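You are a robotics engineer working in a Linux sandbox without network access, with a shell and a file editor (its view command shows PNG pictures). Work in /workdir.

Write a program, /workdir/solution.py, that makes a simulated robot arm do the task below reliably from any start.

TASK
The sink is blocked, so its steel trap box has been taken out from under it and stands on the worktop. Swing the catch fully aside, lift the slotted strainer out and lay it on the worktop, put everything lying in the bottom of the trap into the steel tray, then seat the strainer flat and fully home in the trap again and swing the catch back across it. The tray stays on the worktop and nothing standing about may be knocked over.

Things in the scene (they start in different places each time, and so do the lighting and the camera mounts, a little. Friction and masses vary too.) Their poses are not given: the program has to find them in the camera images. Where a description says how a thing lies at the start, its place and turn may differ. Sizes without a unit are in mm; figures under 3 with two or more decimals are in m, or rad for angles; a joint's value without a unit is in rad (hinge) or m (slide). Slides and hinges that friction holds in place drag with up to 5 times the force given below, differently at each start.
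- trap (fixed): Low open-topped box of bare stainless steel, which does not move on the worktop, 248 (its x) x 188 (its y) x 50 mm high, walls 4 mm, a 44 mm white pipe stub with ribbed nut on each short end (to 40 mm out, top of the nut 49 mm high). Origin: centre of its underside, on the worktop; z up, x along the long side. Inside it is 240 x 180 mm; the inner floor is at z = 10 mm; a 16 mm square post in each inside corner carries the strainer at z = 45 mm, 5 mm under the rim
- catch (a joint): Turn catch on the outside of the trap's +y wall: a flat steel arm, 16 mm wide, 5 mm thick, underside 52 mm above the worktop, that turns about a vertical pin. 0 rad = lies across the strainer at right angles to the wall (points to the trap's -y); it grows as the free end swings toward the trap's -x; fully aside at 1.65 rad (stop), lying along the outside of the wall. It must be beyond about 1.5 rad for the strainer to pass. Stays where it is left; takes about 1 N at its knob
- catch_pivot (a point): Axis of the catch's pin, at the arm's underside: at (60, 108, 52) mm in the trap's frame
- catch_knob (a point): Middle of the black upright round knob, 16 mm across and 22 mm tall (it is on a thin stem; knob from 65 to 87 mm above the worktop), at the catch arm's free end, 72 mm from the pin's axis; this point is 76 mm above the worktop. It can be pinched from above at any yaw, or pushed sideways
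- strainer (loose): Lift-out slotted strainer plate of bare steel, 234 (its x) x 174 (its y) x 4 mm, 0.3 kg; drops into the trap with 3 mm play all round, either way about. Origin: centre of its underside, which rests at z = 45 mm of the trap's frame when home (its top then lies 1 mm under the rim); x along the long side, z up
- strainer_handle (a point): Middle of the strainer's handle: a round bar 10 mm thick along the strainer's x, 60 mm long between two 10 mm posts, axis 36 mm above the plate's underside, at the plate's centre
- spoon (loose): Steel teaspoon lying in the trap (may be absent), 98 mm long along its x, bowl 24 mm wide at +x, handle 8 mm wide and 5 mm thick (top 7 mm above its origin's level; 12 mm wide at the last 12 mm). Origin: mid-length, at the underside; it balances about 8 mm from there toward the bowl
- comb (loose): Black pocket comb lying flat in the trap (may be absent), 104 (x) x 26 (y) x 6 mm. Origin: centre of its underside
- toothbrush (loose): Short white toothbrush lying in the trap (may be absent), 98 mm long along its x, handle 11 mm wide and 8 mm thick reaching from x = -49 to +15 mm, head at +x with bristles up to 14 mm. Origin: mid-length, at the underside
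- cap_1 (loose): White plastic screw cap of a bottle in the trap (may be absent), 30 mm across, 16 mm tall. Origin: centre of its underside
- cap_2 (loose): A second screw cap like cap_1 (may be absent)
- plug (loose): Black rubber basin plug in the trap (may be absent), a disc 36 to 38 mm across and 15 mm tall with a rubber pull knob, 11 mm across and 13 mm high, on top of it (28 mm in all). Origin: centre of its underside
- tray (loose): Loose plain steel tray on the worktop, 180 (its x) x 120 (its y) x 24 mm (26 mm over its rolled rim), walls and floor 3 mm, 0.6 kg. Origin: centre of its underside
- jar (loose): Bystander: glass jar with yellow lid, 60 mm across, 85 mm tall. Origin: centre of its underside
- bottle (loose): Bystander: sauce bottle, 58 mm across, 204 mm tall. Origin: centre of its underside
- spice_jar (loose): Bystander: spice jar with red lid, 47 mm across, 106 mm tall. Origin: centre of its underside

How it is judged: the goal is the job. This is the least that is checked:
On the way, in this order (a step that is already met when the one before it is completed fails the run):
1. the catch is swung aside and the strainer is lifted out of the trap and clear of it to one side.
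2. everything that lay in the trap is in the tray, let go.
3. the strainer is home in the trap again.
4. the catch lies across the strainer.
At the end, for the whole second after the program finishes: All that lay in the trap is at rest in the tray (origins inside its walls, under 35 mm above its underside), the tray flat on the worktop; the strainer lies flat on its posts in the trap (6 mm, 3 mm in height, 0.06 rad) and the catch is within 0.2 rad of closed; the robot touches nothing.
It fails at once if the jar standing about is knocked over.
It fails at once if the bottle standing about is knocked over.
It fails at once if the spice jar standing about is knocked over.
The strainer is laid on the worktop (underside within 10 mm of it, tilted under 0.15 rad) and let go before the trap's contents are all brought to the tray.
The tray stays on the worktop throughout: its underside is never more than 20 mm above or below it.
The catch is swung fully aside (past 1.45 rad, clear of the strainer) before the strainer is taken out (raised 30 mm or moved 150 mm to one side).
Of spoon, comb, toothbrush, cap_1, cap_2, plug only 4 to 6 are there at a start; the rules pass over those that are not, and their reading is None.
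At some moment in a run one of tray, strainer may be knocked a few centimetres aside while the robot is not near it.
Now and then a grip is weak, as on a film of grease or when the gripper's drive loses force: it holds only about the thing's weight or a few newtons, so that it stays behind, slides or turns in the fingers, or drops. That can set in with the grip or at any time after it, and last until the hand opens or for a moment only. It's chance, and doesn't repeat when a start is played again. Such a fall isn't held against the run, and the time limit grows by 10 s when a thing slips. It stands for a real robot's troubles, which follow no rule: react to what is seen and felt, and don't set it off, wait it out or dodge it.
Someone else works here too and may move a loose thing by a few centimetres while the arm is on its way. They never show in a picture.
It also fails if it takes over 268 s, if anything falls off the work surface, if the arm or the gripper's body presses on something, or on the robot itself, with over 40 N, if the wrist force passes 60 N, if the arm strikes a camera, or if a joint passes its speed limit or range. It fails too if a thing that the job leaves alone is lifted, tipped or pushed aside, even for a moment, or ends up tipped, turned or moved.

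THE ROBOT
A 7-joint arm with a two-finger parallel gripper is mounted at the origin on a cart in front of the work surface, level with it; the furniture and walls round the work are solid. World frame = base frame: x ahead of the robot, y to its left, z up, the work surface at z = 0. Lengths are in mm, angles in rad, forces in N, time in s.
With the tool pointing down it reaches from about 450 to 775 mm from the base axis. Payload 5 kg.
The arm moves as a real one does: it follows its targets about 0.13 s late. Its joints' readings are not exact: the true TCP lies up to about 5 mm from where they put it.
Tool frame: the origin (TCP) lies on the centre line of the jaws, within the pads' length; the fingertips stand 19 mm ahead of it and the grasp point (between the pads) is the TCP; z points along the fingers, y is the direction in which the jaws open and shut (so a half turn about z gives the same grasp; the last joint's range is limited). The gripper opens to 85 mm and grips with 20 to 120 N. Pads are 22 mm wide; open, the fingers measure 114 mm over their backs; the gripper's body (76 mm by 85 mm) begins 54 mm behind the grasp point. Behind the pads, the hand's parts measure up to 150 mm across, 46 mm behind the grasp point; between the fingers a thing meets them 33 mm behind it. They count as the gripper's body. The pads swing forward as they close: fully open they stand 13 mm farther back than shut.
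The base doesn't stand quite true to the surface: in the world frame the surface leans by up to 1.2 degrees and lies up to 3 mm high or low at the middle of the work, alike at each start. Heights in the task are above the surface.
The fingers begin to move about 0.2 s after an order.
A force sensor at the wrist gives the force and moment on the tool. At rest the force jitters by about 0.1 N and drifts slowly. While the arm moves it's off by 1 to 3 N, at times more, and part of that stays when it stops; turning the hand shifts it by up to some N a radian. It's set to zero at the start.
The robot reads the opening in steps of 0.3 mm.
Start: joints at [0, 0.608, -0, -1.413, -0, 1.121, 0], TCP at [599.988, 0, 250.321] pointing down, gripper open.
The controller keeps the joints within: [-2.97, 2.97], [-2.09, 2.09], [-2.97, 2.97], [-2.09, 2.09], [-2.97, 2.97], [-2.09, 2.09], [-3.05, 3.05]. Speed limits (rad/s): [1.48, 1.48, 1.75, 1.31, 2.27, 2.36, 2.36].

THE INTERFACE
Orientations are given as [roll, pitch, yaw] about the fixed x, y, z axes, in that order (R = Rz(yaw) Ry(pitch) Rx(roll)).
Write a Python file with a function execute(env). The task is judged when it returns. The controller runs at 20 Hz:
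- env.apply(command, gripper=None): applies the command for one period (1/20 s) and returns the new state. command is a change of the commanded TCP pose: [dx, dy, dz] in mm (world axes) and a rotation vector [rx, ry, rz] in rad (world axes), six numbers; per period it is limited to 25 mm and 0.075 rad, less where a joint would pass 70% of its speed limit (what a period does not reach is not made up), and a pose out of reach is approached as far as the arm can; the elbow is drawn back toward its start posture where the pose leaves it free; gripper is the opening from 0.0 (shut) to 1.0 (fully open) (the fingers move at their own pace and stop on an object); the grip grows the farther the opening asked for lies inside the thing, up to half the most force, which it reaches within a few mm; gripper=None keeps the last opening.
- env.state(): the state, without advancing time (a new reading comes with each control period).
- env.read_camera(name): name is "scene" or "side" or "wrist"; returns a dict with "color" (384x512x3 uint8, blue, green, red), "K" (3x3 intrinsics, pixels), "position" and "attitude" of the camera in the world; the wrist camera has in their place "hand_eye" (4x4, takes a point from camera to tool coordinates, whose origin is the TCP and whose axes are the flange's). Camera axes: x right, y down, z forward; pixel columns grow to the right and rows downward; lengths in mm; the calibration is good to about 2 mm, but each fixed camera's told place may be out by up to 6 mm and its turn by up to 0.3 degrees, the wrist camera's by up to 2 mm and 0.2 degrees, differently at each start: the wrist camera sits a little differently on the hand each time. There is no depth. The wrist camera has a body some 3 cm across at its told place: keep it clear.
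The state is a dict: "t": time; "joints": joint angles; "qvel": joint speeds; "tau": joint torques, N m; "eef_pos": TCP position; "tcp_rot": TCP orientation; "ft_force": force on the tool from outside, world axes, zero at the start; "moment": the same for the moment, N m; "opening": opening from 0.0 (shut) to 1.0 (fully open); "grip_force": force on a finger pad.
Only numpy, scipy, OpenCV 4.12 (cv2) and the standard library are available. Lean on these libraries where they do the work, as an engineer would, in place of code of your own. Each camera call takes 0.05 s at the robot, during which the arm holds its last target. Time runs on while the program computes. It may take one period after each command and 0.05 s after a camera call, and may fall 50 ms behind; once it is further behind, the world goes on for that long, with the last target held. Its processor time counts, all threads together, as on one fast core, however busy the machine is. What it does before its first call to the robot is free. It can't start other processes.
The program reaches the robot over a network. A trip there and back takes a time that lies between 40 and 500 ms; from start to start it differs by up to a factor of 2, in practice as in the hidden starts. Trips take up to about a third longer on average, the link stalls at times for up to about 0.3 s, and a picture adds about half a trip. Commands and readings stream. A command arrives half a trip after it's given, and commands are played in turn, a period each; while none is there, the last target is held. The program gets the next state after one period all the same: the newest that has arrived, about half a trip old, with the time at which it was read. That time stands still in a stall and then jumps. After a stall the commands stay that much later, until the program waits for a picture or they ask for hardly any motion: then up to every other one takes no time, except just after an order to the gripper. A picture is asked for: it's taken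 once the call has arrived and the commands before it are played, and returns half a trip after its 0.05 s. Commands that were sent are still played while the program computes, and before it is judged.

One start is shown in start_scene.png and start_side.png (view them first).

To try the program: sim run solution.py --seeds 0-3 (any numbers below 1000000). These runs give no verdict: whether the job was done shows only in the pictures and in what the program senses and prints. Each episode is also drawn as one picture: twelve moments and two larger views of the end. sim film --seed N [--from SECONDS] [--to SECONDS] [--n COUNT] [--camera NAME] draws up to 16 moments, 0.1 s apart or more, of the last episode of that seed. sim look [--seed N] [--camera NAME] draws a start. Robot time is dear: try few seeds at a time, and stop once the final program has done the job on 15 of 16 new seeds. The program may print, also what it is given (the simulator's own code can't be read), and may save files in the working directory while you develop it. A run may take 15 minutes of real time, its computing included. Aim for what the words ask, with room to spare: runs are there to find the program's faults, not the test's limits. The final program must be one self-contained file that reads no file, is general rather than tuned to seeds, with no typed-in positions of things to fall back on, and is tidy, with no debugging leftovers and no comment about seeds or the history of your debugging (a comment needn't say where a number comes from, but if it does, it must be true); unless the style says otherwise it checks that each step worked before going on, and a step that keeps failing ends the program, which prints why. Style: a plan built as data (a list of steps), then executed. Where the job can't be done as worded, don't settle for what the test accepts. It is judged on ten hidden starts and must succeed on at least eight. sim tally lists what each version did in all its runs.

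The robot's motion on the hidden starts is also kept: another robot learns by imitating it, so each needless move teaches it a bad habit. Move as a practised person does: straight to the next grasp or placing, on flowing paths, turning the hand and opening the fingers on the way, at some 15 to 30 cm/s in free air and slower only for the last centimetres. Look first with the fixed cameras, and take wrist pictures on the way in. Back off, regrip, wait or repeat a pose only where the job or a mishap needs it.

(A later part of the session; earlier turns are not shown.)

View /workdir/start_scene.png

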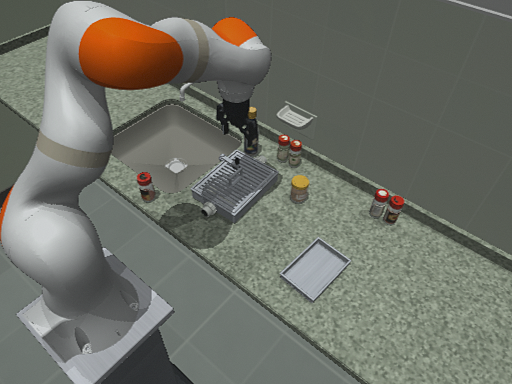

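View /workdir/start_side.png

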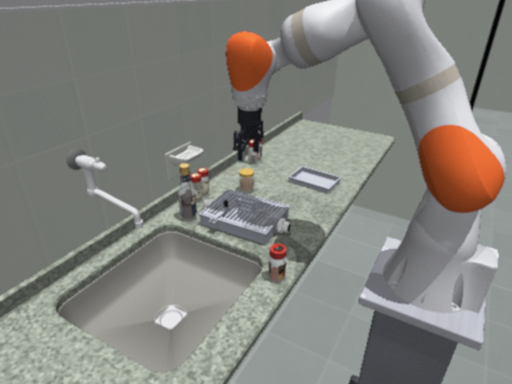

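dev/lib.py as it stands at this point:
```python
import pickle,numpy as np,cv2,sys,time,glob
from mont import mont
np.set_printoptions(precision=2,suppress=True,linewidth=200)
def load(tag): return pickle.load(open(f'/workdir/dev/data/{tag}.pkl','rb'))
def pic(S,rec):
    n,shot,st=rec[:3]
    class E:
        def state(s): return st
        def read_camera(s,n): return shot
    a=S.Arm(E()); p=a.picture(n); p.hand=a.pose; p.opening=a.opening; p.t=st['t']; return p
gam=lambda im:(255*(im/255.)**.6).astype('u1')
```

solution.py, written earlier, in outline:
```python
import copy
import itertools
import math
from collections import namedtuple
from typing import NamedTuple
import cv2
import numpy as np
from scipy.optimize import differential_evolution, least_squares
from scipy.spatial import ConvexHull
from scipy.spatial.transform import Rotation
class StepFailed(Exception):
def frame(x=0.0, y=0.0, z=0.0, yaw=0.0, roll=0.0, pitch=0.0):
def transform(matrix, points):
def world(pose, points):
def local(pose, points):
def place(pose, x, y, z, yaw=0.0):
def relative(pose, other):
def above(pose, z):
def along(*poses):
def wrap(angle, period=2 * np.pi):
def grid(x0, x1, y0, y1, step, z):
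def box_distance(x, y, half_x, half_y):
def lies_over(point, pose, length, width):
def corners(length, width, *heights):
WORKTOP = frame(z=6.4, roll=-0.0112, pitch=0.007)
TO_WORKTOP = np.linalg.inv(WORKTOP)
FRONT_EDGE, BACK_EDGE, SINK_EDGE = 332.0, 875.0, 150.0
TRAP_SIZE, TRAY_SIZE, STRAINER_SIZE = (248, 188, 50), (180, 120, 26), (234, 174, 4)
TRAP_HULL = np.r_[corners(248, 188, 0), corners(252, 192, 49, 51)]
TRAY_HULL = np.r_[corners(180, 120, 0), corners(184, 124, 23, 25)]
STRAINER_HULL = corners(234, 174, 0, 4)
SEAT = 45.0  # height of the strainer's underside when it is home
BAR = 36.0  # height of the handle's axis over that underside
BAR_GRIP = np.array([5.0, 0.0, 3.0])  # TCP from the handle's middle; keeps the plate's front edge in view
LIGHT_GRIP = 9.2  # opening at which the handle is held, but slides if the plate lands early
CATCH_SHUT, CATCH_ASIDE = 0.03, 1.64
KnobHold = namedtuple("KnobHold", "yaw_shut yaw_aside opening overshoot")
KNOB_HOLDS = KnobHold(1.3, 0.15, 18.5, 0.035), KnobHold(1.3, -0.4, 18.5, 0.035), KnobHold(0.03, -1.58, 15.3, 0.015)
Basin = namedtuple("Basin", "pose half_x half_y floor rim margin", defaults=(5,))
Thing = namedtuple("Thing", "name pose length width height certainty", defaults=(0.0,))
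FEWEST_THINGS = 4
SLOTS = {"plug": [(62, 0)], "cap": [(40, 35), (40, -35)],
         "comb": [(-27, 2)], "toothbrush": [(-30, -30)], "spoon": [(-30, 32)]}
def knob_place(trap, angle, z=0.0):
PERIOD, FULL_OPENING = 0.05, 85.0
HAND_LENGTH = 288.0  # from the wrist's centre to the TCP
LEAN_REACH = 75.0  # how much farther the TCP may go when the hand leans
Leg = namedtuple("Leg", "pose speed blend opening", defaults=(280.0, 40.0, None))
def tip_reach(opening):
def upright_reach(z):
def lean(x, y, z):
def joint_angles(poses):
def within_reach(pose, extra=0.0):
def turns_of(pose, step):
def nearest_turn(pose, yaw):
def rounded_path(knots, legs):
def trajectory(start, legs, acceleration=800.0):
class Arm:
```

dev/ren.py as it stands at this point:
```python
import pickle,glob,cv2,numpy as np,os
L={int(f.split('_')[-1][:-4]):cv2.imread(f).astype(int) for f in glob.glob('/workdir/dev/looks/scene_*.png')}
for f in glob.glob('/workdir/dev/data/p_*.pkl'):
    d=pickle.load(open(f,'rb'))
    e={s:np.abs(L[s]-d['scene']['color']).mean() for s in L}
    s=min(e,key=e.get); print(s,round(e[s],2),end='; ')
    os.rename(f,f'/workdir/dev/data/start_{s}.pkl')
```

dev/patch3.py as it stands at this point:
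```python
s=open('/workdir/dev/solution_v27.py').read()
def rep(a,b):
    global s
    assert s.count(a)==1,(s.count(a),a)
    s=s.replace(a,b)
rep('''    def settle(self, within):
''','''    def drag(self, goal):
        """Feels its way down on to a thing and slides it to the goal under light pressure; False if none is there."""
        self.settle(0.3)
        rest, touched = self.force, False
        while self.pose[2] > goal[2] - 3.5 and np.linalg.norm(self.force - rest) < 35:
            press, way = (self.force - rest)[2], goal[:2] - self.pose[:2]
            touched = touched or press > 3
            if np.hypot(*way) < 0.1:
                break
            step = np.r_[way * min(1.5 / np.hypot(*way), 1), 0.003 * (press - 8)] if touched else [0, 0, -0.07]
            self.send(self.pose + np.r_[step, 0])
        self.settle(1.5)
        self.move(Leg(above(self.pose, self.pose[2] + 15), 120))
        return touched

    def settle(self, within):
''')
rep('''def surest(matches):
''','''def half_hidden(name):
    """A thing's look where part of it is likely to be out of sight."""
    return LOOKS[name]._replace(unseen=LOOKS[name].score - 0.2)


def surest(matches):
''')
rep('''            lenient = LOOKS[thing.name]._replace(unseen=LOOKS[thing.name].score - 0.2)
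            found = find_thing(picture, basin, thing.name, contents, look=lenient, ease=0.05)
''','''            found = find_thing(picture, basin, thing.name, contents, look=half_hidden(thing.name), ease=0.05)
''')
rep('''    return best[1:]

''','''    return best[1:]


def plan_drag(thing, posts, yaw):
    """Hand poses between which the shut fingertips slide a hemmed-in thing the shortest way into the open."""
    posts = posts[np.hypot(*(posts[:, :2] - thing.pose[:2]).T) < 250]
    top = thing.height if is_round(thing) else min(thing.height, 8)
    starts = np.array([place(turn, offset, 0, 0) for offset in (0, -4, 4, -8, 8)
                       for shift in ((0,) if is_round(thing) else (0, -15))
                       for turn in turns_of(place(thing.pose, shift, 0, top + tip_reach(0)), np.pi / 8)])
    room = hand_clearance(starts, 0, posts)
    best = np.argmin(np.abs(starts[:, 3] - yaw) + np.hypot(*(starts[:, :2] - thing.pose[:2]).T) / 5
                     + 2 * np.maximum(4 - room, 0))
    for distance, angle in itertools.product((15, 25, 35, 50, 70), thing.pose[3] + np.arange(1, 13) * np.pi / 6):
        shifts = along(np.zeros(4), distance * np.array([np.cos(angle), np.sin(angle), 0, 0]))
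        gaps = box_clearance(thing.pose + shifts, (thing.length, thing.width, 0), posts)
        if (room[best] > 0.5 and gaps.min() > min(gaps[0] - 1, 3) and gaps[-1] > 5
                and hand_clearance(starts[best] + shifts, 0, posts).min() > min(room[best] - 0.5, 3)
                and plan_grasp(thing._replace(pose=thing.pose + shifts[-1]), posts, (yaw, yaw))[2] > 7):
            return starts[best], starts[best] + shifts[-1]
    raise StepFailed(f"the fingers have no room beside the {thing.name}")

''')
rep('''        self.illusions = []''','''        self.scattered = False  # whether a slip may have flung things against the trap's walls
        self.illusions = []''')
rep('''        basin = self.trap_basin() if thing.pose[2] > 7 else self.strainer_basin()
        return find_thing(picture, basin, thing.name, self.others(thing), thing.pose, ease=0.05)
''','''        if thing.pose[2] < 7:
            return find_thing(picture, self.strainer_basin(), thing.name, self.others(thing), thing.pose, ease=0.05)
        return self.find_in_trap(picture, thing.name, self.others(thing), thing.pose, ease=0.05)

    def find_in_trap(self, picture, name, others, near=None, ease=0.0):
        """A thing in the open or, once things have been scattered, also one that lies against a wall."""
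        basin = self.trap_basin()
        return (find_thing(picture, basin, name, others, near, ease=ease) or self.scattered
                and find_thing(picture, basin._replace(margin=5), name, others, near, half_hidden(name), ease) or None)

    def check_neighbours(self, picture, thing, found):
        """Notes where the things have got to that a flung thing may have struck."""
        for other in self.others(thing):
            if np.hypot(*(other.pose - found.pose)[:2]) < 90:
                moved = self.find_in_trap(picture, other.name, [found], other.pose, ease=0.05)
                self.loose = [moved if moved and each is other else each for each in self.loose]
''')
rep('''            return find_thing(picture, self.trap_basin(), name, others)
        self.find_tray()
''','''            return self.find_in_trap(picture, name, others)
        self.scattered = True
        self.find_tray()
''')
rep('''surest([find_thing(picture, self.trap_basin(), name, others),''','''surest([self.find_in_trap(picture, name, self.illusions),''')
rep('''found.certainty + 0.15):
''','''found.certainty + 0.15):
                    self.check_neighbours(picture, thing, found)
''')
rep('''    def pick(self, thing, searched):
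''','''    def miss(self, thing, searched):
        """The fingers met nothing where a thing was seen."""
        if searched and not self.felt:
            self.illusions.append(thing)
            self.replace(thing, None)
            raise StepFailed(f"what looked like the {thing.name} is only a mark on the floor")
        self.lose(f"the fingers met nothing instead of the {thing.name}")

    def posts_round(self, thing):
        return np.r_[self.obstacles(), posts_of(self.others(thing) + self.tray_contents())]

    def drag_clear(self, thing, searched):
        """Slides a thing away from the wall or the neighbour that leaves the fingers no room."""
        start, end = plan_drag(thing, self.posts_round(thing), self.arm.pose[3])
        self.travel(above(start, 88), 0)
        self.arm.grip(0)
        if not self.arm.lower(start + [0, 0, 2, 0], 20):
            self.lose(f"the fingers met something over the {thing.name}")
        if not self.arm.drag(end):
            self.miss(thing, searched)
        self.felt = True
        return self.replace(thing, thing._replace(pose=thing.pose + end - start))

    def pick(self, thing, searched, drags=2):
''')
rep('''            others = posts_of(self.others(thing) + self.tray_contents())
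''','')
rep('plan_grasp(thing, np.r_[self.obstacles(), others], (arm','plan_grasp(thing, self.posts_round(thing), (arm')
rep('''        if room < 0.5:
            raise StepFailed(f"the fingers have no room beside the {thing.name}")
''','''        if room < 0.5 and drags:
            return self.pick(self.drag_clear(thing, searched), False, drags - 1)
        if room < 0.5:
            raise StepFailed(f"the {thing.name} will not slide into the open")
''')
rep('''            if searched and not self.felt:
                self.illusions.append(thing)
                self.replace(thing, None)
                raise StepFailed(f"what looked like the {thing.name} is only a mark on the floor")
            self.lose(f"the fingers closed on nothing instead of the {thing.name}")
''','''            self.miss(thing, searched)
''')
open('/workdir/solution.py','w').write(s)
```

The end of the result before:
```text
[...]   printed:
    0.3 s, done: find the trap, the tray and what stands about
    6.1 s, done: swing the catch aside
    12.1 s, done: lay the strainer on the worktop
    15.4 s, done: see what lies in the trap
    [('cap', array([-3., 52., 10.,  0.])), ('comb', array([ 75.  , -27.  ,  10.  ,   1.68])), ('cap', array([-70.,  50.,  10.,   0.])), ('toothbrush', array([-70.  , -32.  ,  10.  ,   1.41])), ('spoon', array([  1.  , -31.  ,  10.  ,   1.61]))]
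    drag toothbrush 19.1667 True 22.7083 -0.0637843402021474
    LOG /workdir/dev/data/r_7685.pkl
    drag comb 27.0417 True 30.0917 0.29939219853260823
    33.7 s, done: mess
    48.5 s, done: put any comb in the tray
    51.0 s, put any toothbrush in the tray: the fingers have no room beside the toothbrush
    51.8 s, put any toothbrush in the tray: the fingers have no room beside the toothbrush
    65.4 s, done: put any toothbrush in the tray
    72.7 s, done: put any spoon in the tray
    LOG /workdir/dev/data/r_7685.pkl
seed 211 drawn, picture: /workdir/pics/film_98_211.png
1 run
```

```bash
cd /workdir; cat > dev/plotF.py <<'E'
import pickle,numpy as np,sys,cv2
sys.path.insert(0,'/workdir');sys.path.insert(0,'/workdir/dev'); import solution as S
from lib import *
d=load(sys.argv[1]); st=d['steps']
on=False
for c,g,s in st:
    p=S.transform(S.TO_WORKTOP,s['eef_pos'])
    if g==0 and s['opening']<0.02 and p[2]<40 and s['t']>float(sys.argv[2]) and s['t']<float(sys.argv[3]): print(round(s['t'],2),p.round(2),np.round(s['ft_force'],1),np.round(c[:3],2))
ims=[]
for n,p,s,k in d['pics']:
    if n=='wrist' and s['t']>14:
        im=gam(p['color']).copy(); cv2.putText(im,'%.1f'%s['t'],(5,25),0,.8,(0,255,255),2); ims.append(im)
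while len(ims)%4: ims.append(0*ims[0])
cv2.imwrite('dev/o.png',np.vstack([np.hstack(ims[i:i+4]) for i in range(0,len(ims),4)]))
E
python3 dev/plotF.py s_211 19 31
```

View /workdir/dev/o.png

```text
19.27 [554.08 -78.7   39.94] [ 0.3 -0.   0.4] [0. 0. 0.]
19.32 [554.06 -78.7   39.46] [0.3 0.2 0.2] [0. 0. 0.]
19.37 [554.06 -78.71  39.21] [ 0.2 -0.   0.2] [0. 0. 0.]
19.42 [554.07 -78.7   39.1 ] [ 0.  -0.1  0.3] [-0.   -0.   -0.07]
19.47 [554.09 -78.69  39.04] [ 0.3 -0.1  0.3] [-0.   -0.   -0.07]
19.51 [554.09 -78.71  39.01] [0.3 0.  0.3] [-0.   -0.   -0.07]
19.56 [554.1  -78.7   38.96] [0.3 0.1 0.3] [-0.   -0.   -0.07]
19.62 [554.09 -78.7   38.88] [0.1 0.1 0.4] [-0.   -0.   -0.07]
19.67 [554.09 -78.7   38.81] [0.2 0.3 0.6] [-0.   -0.   -0.07]
19.71 [554.09 -78.7   38.75] [ 0.3 -0.1  0.5] [-0.   -0.   -0.07]
19.76 [554.09 -78.71  38.68] [0.4 0.1 0.4] [-0.   -0.   -0.07]
19.81 [554.09 -78.7   38.61] [ 0.4 -0.   0.4] [-0.   -0.   -0.07]
19.86 [554.09 -78.7   38.54] [ 0.2 -0.1  0.4] [-0.   -0.   -0.07]
19.91 [554.09 -78.7   38.47] [0.2 0.2 0.2] [-0.   -0.   -0.07]
19.96 [554.09 -78.7   38.4 ] [0.3 0.2 0.2] [-0.   -0.   -0.07]
20.01 [554.1  -78.71  38.34] [0.1 0.2 0.4] [-0.   -0.   -0.07]
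20.06 [554.09 -78.7   38.26] [0.  0.2 0.3] [-0.   -0.   -0.07]
20.11 [554.1 -78.7  38.2] [0.2 0.1 0.3] [-0.   -0.   -0.07]
20.17 [554.09 -78.7   38.11] [0.2 0.1 0.2] [-0.   -0.   -0.07]
20.21 [554.09 -78.7   38.06] [0.2 0.1 0.3] [-0.   -0.   -0.07]
20.27 [554.1  -78.7   37.98] [0.4 0.2 0.5] [-0.   -0.   -0.07]
20.31 [554.1  -78.71  37.93] [0.4 0.1 0.3] [-0.   -0.   -0.07]
20.36 [554.09 -78.7   37.85] [ 0.4 -0.1  0.3] [-0.   -0.   -0.07]
20.42 [554.1  -78.71  37.78] [0.3 0.1 0.1] [-0.   -0.   -0.07]
20.47 [554.09 -78.71  37.7 ] [0.5 0.1 0.2] [-0.   -0.   -0.07]
20.51 [554.09 -78.7   37.65] [ 0.5 -0.   0.2] [-0.   -0.   -0.07]
20.56 [554.09 -78.7   37.58] [ 0.3 -0.1  0.2] [-0.   -0.   -0.07]
20.62 [554.09 -78.7   37.5 ] [ 0.3 -0.   0.1] [-0.   -0.   -0.07]
20.66 [554.09 -78.7   37.43] [0.1 0.1 0.4] [-0.   -0.   -0.07]
20.72 [554.11 -78.7   37.37] [ 0.2 -0.   1.8] [-0.   -0.   -0.07]
20.76 [554.11 -78.7   37.33] [-0.2  0.3  3.4] [-0.   -0.   -0.07]
20.82 [554.13 -78.71  37.3 ] [-0.7 -0.   5.5] [-1.5  -0.09 -0.  ]
20.86 [554.13 -78.71  37.28] [-0.7  0.3  6.7] [-1.5  -0.09  0.  ]
20.92 [553.85 -78.73  37.28] [2.  0.3 6.4] [-1.5  -0.09  0.01]
20.97 [552.95 -78.78  37.25] [1.7 0.4 5.7] [-1.5  -0.09  0.01]
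21.01 [551.97 -78.85  37.25] [1.7 0.4 6.4] [-1.5  -0.09  0.  ]
21.07 [550.39 -78.95  37.25] [1.9 0.7 6.3] [-1.5  -0.09  0.01]
21.12 [548.96 -79.04  37.25] [2.  0.6 6.7] [-1.5  -0.09  0.01]
21.16 [547.74 -79.11  37.24] [1.7 0.7 6.9] [-1.5  -0.09  0.01]
21.22 [546.01 -79.21  37.23] [1.6 0.6 7. ] [-1.5  -0.09  0.01]
21.26 [544.78 -79.29  37.24] [1.8 0.7 6.9] [-1.5  -0.09  0.01]
21.32 [543.05 -79.38  37.24] [2.3 0.5 6.7] [-1.5  -0.09  0.01]
21.36 [541.79 -79.46  37.23] [1.7 0.4 6.6] [-1.5  -0.09  0.01]
21.42 [540.06 -79.57  37.23] [1.9 0.1 6.9] [-1.5  -0.09  0.01]
21.46 [538.81 -79.63  37.23] [2.2 0.2 7. ] [-1.5  -0.09  0.01]
21.52 [537.07 -79.73  37.22] [1.8 0.4 7.4] [-1.5  -0.09  0.01]
21.56 [535.83 -79.81  37.23] [1.7 0.5 7.5] [-1.5  -0.09  0.01]
21.61 [534.34 -79.9   37.23] [1.8 0.4 7.5] [-1.5  -0.09  0.01]
21.67 [532.6  -79.99  37.22] [1.7 0.2 7. ] [-1.5  -0.09  0.01]
21.71 [531.37 -80.06  37.23] [2.2 0.2 7.7] [-1.5  -0.09  0.01]
21.76 [529.89 -80.14  37.22] [2.  0.7 7.7] [-1.5  -0.09  0.01]
21.82 [528.15 -80.24  37.22] [2.4 0.9 7.7] [-1.5  -0.09  0.01]
21.87 [526.66 -80.32  37.22] [2.1 0.9 7.6] [-1.5  -0.09  0.01]
21.92 [525.16 -80.42  37.22] [2.2 0.3 8. ] [-1.5  -0.09  0.01]
21.97 [523.68 -80.5   37.22] [2.2 0.7 8.5] [-1.5  -0.09  0.01]
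22.01 [522.43 -80.57  37.22] [2.6 0.4 8.2] [-1.5  -0.09  0.01]
22.06 [520.94 -80.66  37.22] [2.6 0.6 8.3] [-1.5  -0.09  0.01]
22.12 [519.2  -80.76  37.22] [2.7 0.3 8.3] [-1.5  -0.09  0.01]
22.17 [517.7  -80.85  37.22] [3.  0.3 8.3] [-1.5  -0.09  0.01]
22.22 [516.2  -80.93  37.21] [2.9 0.6 8.3] [-1.5  -0.09  0.01]
22.26 [514.96 -81.01  37.22] [2.3 0.5 7.9] [0. 0. 0.]
22.32 [513.45 -81.12  37.26] [5.1 0.3 6.3] [0. 0. 0.]
22.37 [512.45 -81.19  37.26] [5.2 0.3 6.3] [0. 0. 0.]
22.42 [511.97 -81.24  37.29] [6.5 0.3 6.3] [0. 0. 0.]
22.46 [511.74 -81.24  37.29] [5.5 0.1 6.6] [0.01 0.01 0.85]
22.51 [511.61 -81.26  37.3 ] [ 5.8 -0.1  5.7] [0.02 0.03 2.49]
22.57 [511.13 -81.23  37.47] [-0.  -0.7 -0.4] [0.03 0.05 4.16]
22.61 [510.73 -81.2   38.11] [-0.1 -0.4 -1.2] [0.03 0.05 4.16]
27.04 [688.31 -69.95  39.89] [-0.1 -0.1  0.1] [-0.   -0.01 -0.55]
27.08 [688.31 -69.95  39.09] [0.2 0.2 0.5] [0. 0. 0.]
27.14 [688.3  -69.95  38.08] [ 0.2 -0.7  0.6] [0. 0. 0.]
27.19 [688.28 -69.95  37.51] [-0.  -0.2  0.6] [0. 0. 0.]
27.24 [688.28 -69.95  37.23] [-0.4 -0.1  0.6] [0. 0. 0.]
27.28 [688.29 -69.95  37.12] [-0.1 -0.2  0.7] [-0.   -0.   -0.07]
27.34 [688.31 -69.95  37.05] [-0.1 -0.1  0.7] [-0.   -0.   -0.07]
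27.39 [688.31 -69.95  37.01] [-0.4 -0.4  0.5] [-0.   -0.   -0.07]
27.43 [688.31 -69.95  36.96] [-0.2 -0.   0.4] [-0.   -0.   -0.07]
27.48 [688.31 -69.95  36.9 ] [-0.1 -0.2  0.6] [-0.   -0.   -0.07]
27.54 [688.31 -69.96  36.82] [-0.1 -0.1  0.5] [-0.   -0.   -0.07]
27.59 [688.32 -69.96  36.76] [-0.2 -0.   0.4] [-0.   -0.   -0.07]
27.64 [688.31 -69.95  36.68] [-0.1 -0.   0.2] [-0.   -0.   -0.07]
27.69 [688.31 -69.96  36.62] [0.1 0.1 0.4] [-0.   -0.   -0.07]
27.74 [688.31 -69.95  36.54] [-0.  -0.1  0. ] [-0.   -0.   -0.07]
27.79 [688.31 -69.95  36.47] [0.1 0.  0.2] [-0.   -0.   -0.07]
27.83 [688.31 -69.95  36.42] [-0.   0.1  0.1] [-0.   -0.   -0.07]
27.88 [688.32 -69.96  36.35] [ 0.2 -0.2  0.2] [-0.   -0.   -0.07]
27.93 [688.31 -69.96  36.27] [ 0.  -0.1  0. ] [-0.   -0.   -0.07]
27.98 [688.31 -69.95  36.2 ] [-0.  -0.2 -0.1] [-0.   -0.   -0.07]
28.03 [688.31 -69.95  36.14] [-0.  -0.1 -0.1] [-0.   -0.   -0.07]
28.09 [688.31 -69.96  36.06] [ 0.1 -0.1 -0.1] [-0.   -0.   -0.07]
28.13 [688.32 -69.96  36.  ] [ 0.2  0.  -0. ] [-0.   -0.   -0.07]
28.19 [688.31 -69.96  35.92] [ 0.2 -0.1 -0.2] [-0.   -0.   -0.07]
28.23 [688.31 -69.95  35.86] [ 0.2 -0.2 -0.1] [-0.   -0.   -0.07]
28.29 [688.32 -69.96  35.78] [-0.1 -0.2 -0.1] [-0.   -0.   -0.07]
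28.34 [688.31 -69.96  35.71] [-0.4 -0.1  1.3] [-0.   -0.   -0.07]
28.38 [688.33 -69.95  35.7 ] [-0.6  0.   2.5] [-0.   -0.   -0.07]
28.44 [688.36 -69.95  35.68] [-0.8 -0.3  3.8] [-0.   -0.   -0.07]
28.49 [688.37 -69.96  35.65] [-1.1 -0.2  5.1] [ 1.5   0.09 -0.03]
28.54 [688.41 -69.96  35.64] [-2.  -0.1  6.5] [ 1.5   0.09 -0.02]
28.58 [688.77 -69.95  35.64] [-2.3 -0.2  7.1] [ 1.5   0.09 -0.02]
28.64 [689.86 -69.91  35.63] [-1.5 -0.2  7.4] [ 1.5   0.09 -0.02]
28.69 [691.11 -69.84  35.64] [-1.5  0.1  7.8] [ 1.5   0.09 -0.02]
28.74 [692.49 -69.77  35.63] [-1.6 -0.3  8. ] [ 1.5   0.09 -0.01]
28.78 [693.69 -69.7   35.63] [-1.1  0.1  8.3] [ 1.5   0.09 -0.01]
28.84 [695.4  -69.6   35.62] [-1.7 -0.2  8.2] [ 1.5   0.09 -0.01]
28.88 [696.64 -69.53  35.63] [-2.  -0.1  8.6] [ 1.5   0.09 -0.01]
28.93 [698.14 -69.44  35.63] [-1.7 -0.5  8.5] [ 1.5   0.09 -0.01]
28.98 [699.57 -69.36  35.62] [-2.9  0.3  9.8] [ 1.5   0.09 -0.01]
29.04 [701.29 -69.25  35.63] [-3.1  0.  10. ] [ 1.5   0.09 -0.01]
29.09 [702.79 -69.17  35.64] [-3.1 -0.1  9.8] [ 1.5   0.09 -0.01]
29.14 [704.29 -69.07  35.63] [-3.3  0.2  9.7] [ 1.5   0.09 -0.01]
29.19 [705.78 -68.99  35.64] [-3.   0.3  9.3] [ 1.5   0.09 -0.01]
29.24 [707.28 -68.9   35.63] [-3.3  0.5  9.7] [ 1.5   0.09 -0.01]
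29.28 [708.52 -68.83  35.64] [-3.3  0.   9.2] [ 1.5   0.09 -0.01]
29.34 [710.27 -68.71  35.65] [-3.1 -0.1  9.3] [ 1.5   0.09 -0.01]
29.38 [711.52 -68.64  35.64] [-3.2  0.4  9.2] [ 1.5   0.09 -0.01]
29.43 [713.02 -68.55  35.65] [-2.9  0.1  9.2] [ 1.5   0.09 -0.01]
29.49 [714.2  -68.48  35.59] [-21.6  -0.4  22.6] [ 1.    0.06 -0.01]
29.53 [714.98 -68.47  35.6 ] [-15.8  -0.1  18. ] [0. 0. 0.]
29.59 [716.78 -68.41  35.61] [-14.6  -0.6  17.9] [0. 0. 0.]
29.64 [717.63 -68.36  35.6 ] [-20.7  -1.   21.2] [0. 0. 0.]
29.69 [717.72 -68.35  35.58] [-23.5  -0.7  24.5] [0. 0. 0.]
29.73 [717.76 -68.35  35.57] [-25.1  -0.7  25.5] [0. 0. 0.]
29.79 [717.79 -68.36  35.57] [-25.8  -0.8  25.9] [0. 0. 0.]
29.83 [717.8  -68.37  35.57] [-26.2  -0.7  26. ] [0.01 0.01 0.85]
29.89 [717.82 -68.36  35.59] [-24.7  -0.2  22.7] [0.02 0.03 2.49]
29.94 [718.72 -68.3   35.82] [ 0.8 -0.4 -0. ] [0.03 0.05 4.16]
29.99 [719.13 -68.19  36.67] [ 0.2  0.5 -0.5] [0.03 0.05 4.16]
30.04 [719.12 -68.15  38.79] [ 0.4 -0.5 -1.1] [0.02 0.03 2.49]
```

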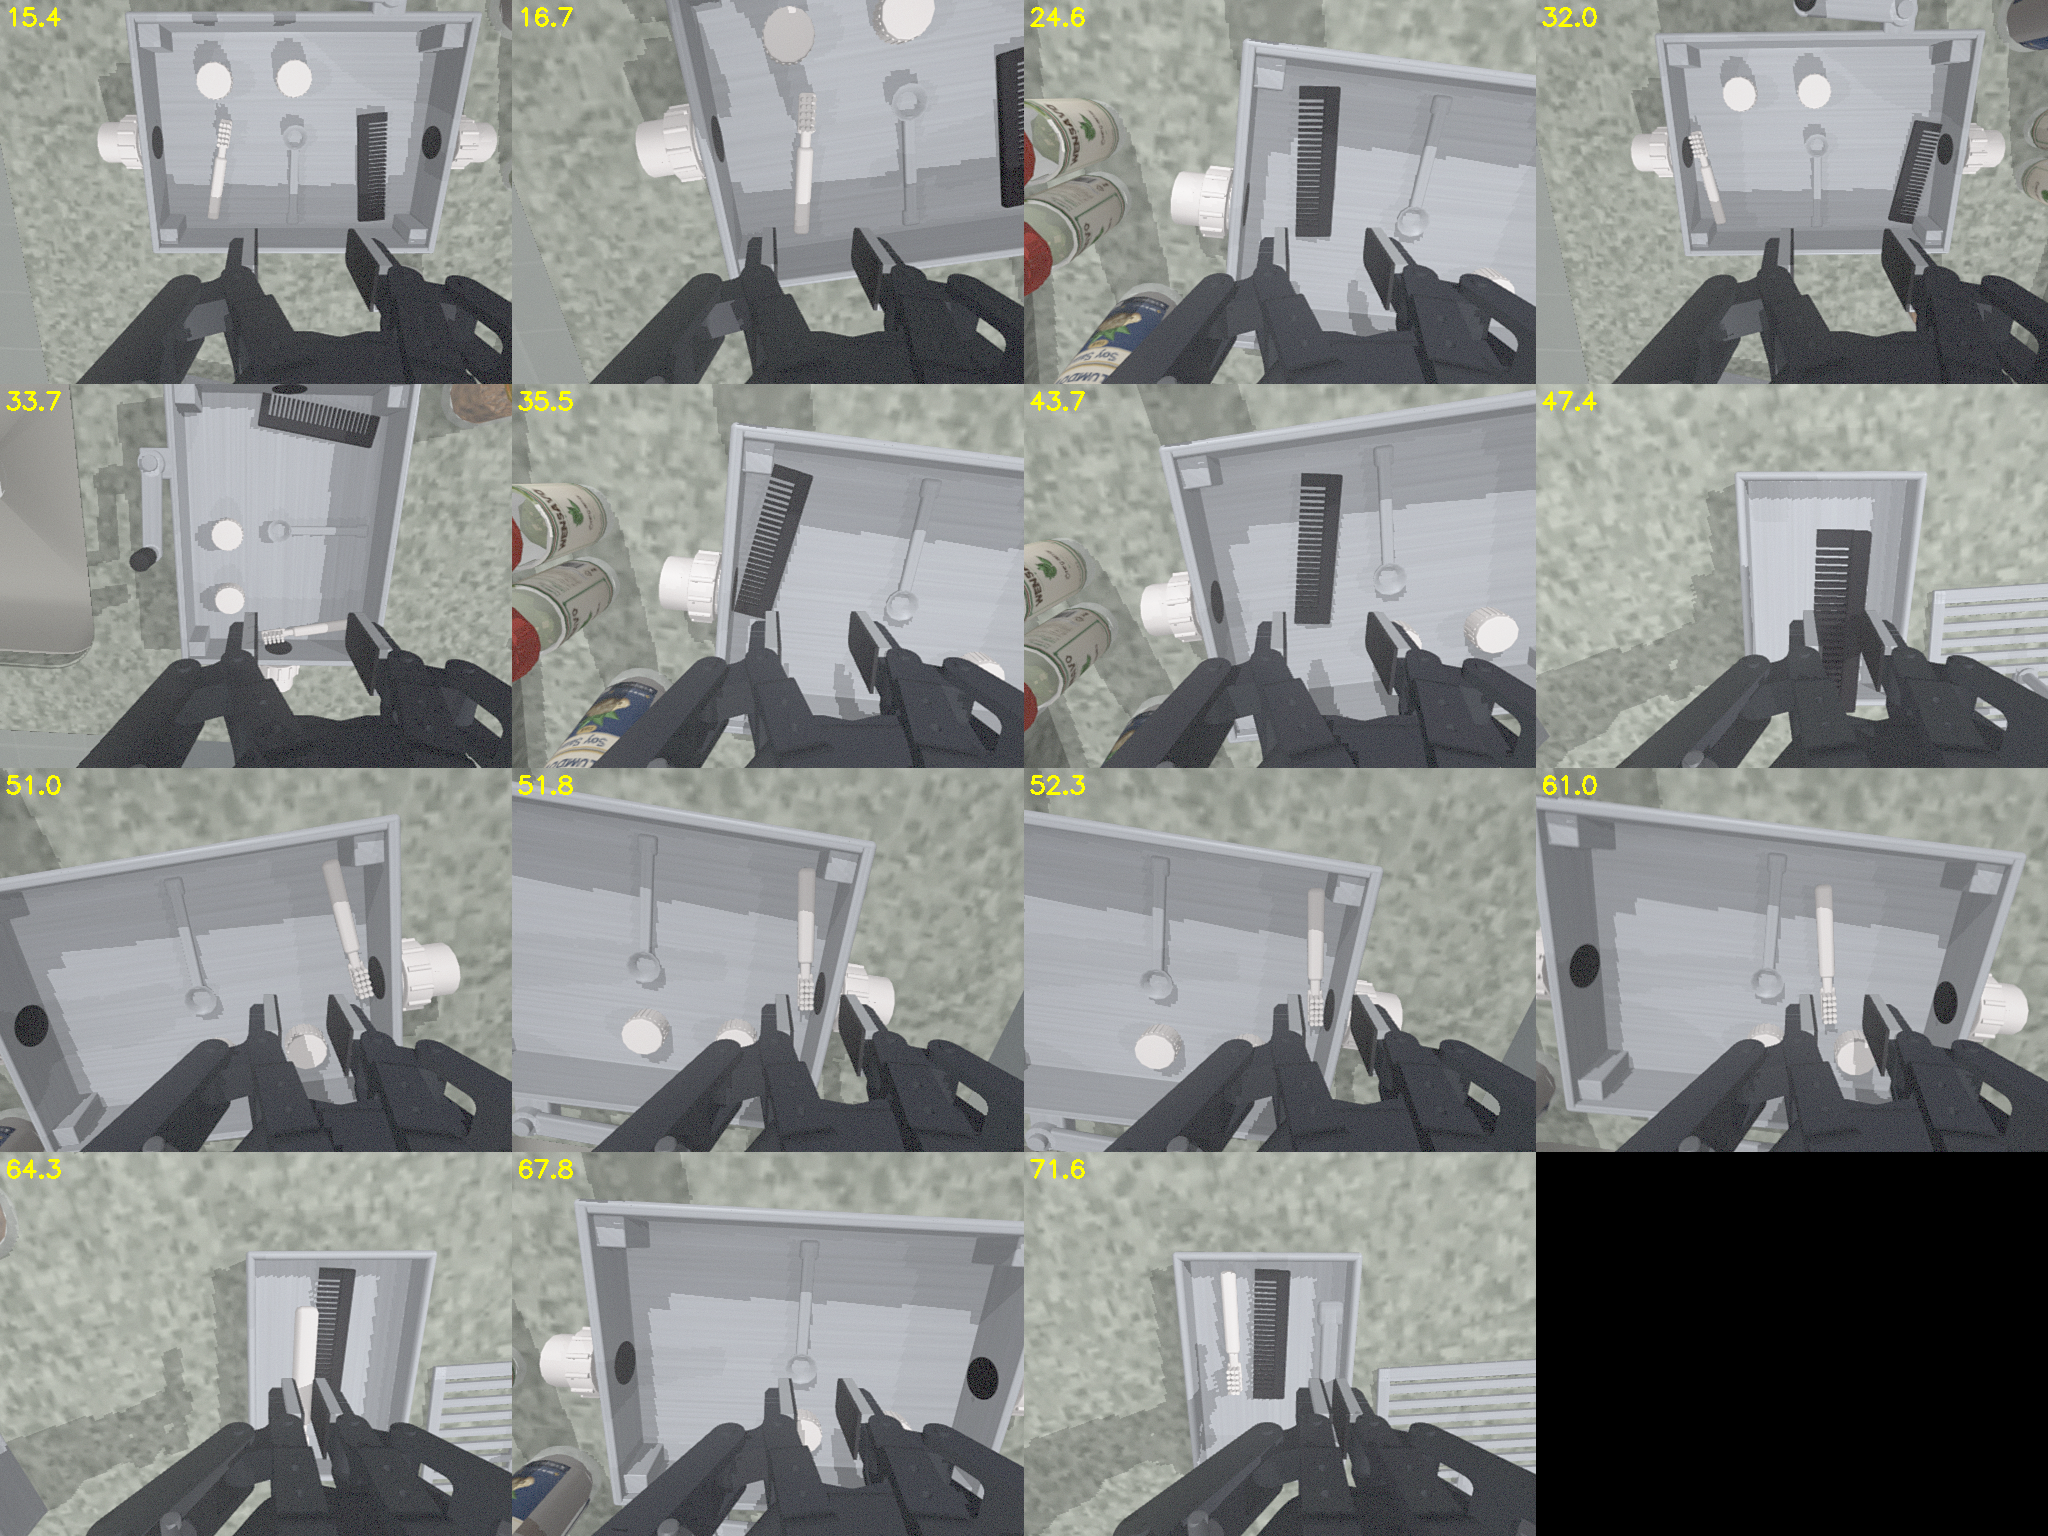

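```bash
cd /workdir; cat > dev/simdrag.py <<'E'
import numpy as np,sys,time,collections
sys.path.insert(0,'/workdir'); import solution as S
rng=np.random.default_rng(0)
job=S.Job.__new__(S.Job); job.catch=1.64
res=collections.Counter(); T=[]; D=[]; bad=[]
def mk(n,p): return S.Thing(n,np.array(p,float),*S.LOOKS[n].size)
def gap(t,posts):
    p=S.thing_posts(t); return (np.hypot(p[:,None,0]-posts[:,0],p[:,None,1]-posts[:,1])-p[:,None,2]-posts[:,2]).min()
for k in range(400):
    job.trap=np.array([600,-30,0,rng.uniform(-.3,.3)]); walls=job.trap_posts()
    name=['comb','toothbrush','spoon','cap','plug'][k%5]
    others=[]
    for n in (['toothbrush','spoon'] if name=='comb' else ['spoon'] if name=='toothbrush' else [] if name=='spoon' else ['comb','toothbrush','spoon']):
        o=mk(n,S.place(job.trap,rng.choice([-72,0,72]),-30,10,np.pi/2+rng.uniform(-.2,.2)))
        if not others or gap(o,S.posts_of(others))>20: others.append(o)
    posts=np.r_[walls,S.posts_of(others)]
    for _ in range(99):
        t=mk(name,S.place(job.trap,rng.uniform(-80,80),rng.uniform(-40,55),10,np.pi/2+rng.normal(0,.25)+np.pi*rng.integers(2)))
        if gap(t,posts)>3: break
    else: continue
    a=t.pose[3]+np.pi/2+np.pi*rng.integers(2)+rng.normal(0,.2) if t.length>60 else rng.uniform(0,7)
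    for _ in range(250):   # slide and swing until jammed
        for d in (0,.015,-.015):
            u=t._replace(pose=t.pose+[np.cos(a),np.sin(a),0,d])
            if gap(u,posts)>-1.2: t=u;break
        else: break
    t=t._replace(pose=t.pose+rng.normal(0,1,4)*[1,1,0,.01])
    if S.plan_grasp(t,posts,(0,0))[2]>=.5: res[name,'free']+=1; continue
    t0=time.time()
    try: a,b=S.plan_drag(t,posts,0.); res[name,'drag']+=1; D.append(np.hypot(*(a-b)[:2]))
    except S.StepFailed: res[name,'FAIL']+=1; bad.append((name,S.relative(job.trap,t.pose).round(1),[(o.name,S.relative(job.trap,o.pose).round(1)[0]) for o in others]))
    T.append(time.time()-t0)
print(sorted(res.items())); print('time',np.mean(T),max(T),'dist',np.percentile(D,[10,50,90]))
for b in bad[:14]: print(b)
E
python3 dev/simdrag.py
```

```text
[(('cap', 'drag'), 32), (('cap', 'free'), 48), (('comb', 'FAIL'), 3), (('comb', 'drag'), 38), (('comb', 'free'), 39), (('plug', 'FAIL'), 3), (('plug', 'drag'), 19), (('plug', 'free'), 58), (('spoon', 'drag'), 41), (('spoon', 'free'), 39), (('toothbrush', 'drag'), 36), (('toothbrush', 'free'), 44)]
time 0.02465702212134073 0.04803156852722168 dist [15. 50. 50.]
('plug', array([100.2,  40.2,  10. ,   1.6]), [('comb', np.float64(72.0)), ('toothbrush', np.float64(-0.0)), ('spoon', np.float64(-72.0))])
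('comb', array([ 31.4, -39.1,  10. ,   5. ]), [('toothbrush', np.float64(72.0)), ('spoon', np.float64(0.0))])
('comb', array([-94.7,  23.9,  10. ,   1.3]), [('toothbrush', np.float64(0.0)), ('spoon', np.float64(72.0))])
('plug', array([-101. ,   44.1,   10. ,    4.6]), [('comb', np.float64(-72.0)), ('toothbrush', np.float64(72.0)), ('spoon', np.float64(0.0))])
('plug', array([-19.3, -67.7,  10. ,   4.5]), [('comb', np.float64(-72.0)), ('toothbrush', np.float64(0.0)), ('spoon', np.float64(72.0))])
('comb', array([-105.1,    3.6,   10. ,    4.8]), [('toothbrush', np.float64(-0.0)), ('spoon', np.float64(72.0))])
```

```bash
cd /workdir; python3 - <<'E'
s=open('dev/patch3.py').read()
a=s.index("    for distance, angle in itertools.product((15"); b=s.index("''')",a)
s=s[:a]+'''    start, moves = starts[best], []
    for distance, angle in itertools.product((20, 35, 50, 70), thing.pose[3] + np.arange(12) * np.pi / 6):
        shifts = along(np.zeros(4), distance * np.array([np.cos(angle), np.sin(angle), 0, 0]))
        if hand_clearance(start + shifts, 0, posts).min() > 0.3:
            gaps = box_clearance(thing.pose + shifts, (thing.length - thing.width, 0, 0), posts) - thing.width / 2
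            room = plan_grasp(thing._replace(pose=thing.pose + shifts[-1]), posts, (yaw, yaw))[2]
            if gaps.min() > gaps[0] - 6:
                moves.append((distance + 10 * (gaps[0] - gaps.min()) + 8 * max(8 - room, 0), shifts[-1]))
    if not moves:
        raise StepFailed(f"the fingers have no room beside the {thing.name}")
    return start, start + min(moves, key=lambda move: move[0])[1]

'''+s[b:]
s=s.replace('''    room = hand_clearance(starts, 0, posts)
    best = np.argmin(np.abs(starts[:, 3] - yaw) + np.hypot(*(starts[:, :2] - thing.pose[:2]).T) / 5
                     + 2 * np.maximum(4 - room, 0))
    start, moves = starts[best], []
''','''    cost = (np.abs(starts[:, 3] - yaw) + np.hypot(*(starts[:, :2] - thing.pose[:2]).T) / 5
            + 2 * np.maximum(4 - hand_clearance(starts, 0, posts), 0))
    start, moves = starts[cost.argmin()], []
''')
s=s.replace("np.linalg.norm(self.force - rest) < 35:","np.hypot(*(self.force - rest)[:2]) < 12:")
open('dev/patch3.py','w').write(s)
E
python3 dev/patch3.py
sed -i "s/res\[name,'drag'\]+=1;/res[name,'drag' if S.plan_grasp(t._replace(pose=t.pose+b-a),posts,(0,0))[2]>2 else 'drag2']+=1;/" dev/simdrag.py; python3 dev/simdrag.py
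cat > dev/rep.py <<'E'
import sys; sys.path.insert(0,'/workdir'); sys.path.insert(0,'/workdir/dev')
import solution as S
from lib import *
d=load('s_211'); P=[r for r in d['pics']]
job=S.Job.__new__(S.Job)
class E:
    i=0
    def state(s): return P[max(s.i-1,0)][2]
    def read_camera(s,n): s.i+=1; return P[s.i-1][1]
    def apply(s,*a): return s.state()
job=S.Job(E()); job.survey(); job.catch=1.64; job.scattered=True
for r in P:
    if r[0]=='wrist' and 31<r[2]['t']<53:
        p=pic(S,r)
        for n in ('comb','toothbrush','spoon'):
            t=job.find_in_trap(p,n,[])
            out=''
            if t:
                try: a,b=S.plan_drag(t,job.trap_posts(),0.); out=S.local(job.trap,b[:3])-S.local(job.trap,a[:3])
                except S.StepFailed as e: out=e
            print(round(p.t,1),n,t and (S.relative(job.trap,t.pose),round(float(t.certainty),2)),out)
E
python3 dev/rep.py
```

```text
[(('cap', 'drag'), 32), (('cap', 'free'), 48), (('comb', 'drag'), 41), (('comb', 'free'), 39), (('plug', 'drag'), 22), (('plug', 'free'), 58), (('spoon', 'drag'), 41), (('spoon', 'free'), 39), (('toothbrush', 'drag'), 36), (('toothbrush', 'free'), 44)]
time 0.06356132584948872 0.09578752517700195 dist [20. 35. 50.]
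32.0 comb (array([ 97.  , -28.  ,  10.  ,   1.41]), 0.18) [-19.75   3.16   0.  ]
32.0 toothbrush (array([-104.  ,  -54.  ,   10.  ,    4.91]), 0.06) [49.05  9.72  0.  ]
32.0 spoon (array([  0.  , -31.  ,  10.  ,   1.61]), 0.18) [-0.86 19.98  0.  ]
33.7 comb (array([ 97.  , -30.  ,  10.  ,   1.41]), 0.24) [-19.75   3.16   0.  ]
33.7 toothbrush (array([-103.  ,  -52.  ,   10.  ,    4.85]), 0.01) [39.4  30.78  0.  ]
33.7 spoon (array([  1.  , -30.  ,  10.  ,   1.59]), 0.21) [-0.3 20.   0. ]
35.5 comb (array([ 97.  , -29.  ,  10.  ,   1.43]), 0.26) [-19.79   2.89   0.  ]
35.5 toothbrush None 
35.5 spoon (array([  0.  , -28.  ,  10.  ,   1.59]), 0.12) [-0.3 20.   0. ]
43.7 comb (array([ 48.  , -21.  ,  10.  ,   1.45]), 0.34) [ 2.33 19.86  0.  ]
43.7 toothbrush None 
43.7 spoon (array([  0.  , -28.  ,  10.  ,   1.59]), 0.18) [-0.3 20.   0. ]
47.4 comb None 
47.4 toothbrush None 
47.4 spoon None 
51.0 comb None 
51.0 toothbrush (array([-103.  ,  -52.  ,   10.  ,    4.88]), 0.1) [49.3   8.34  0.  ]
51.0 spoon (array([  1.  , -28.  ,  10.  ,   1.61]), 0.09) [-0.86 19.98  0.  ]
51.8 comb None 
51.8 toothbrush (array([-104.  ,  -49.  ,   10.  ,    4.89]), 0.08) [49.18  9.03  0.  ]
51.8 spoon (array([  1.  , -32.  ,  10.  ,   1.63]), 0.06) [-1.14 19.97  0.  ]
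52.3 comb None 
52.3 toothbrush (array([-104.  ,  -45.  ,   10.  ,    1.72]), 0.06) [49.43  7.53  0.  ]
52.3 spoon (array([  2.  , -29.  ,  10.  ,   1.59]), 0.05) [-0.3 20.   0. ]
```

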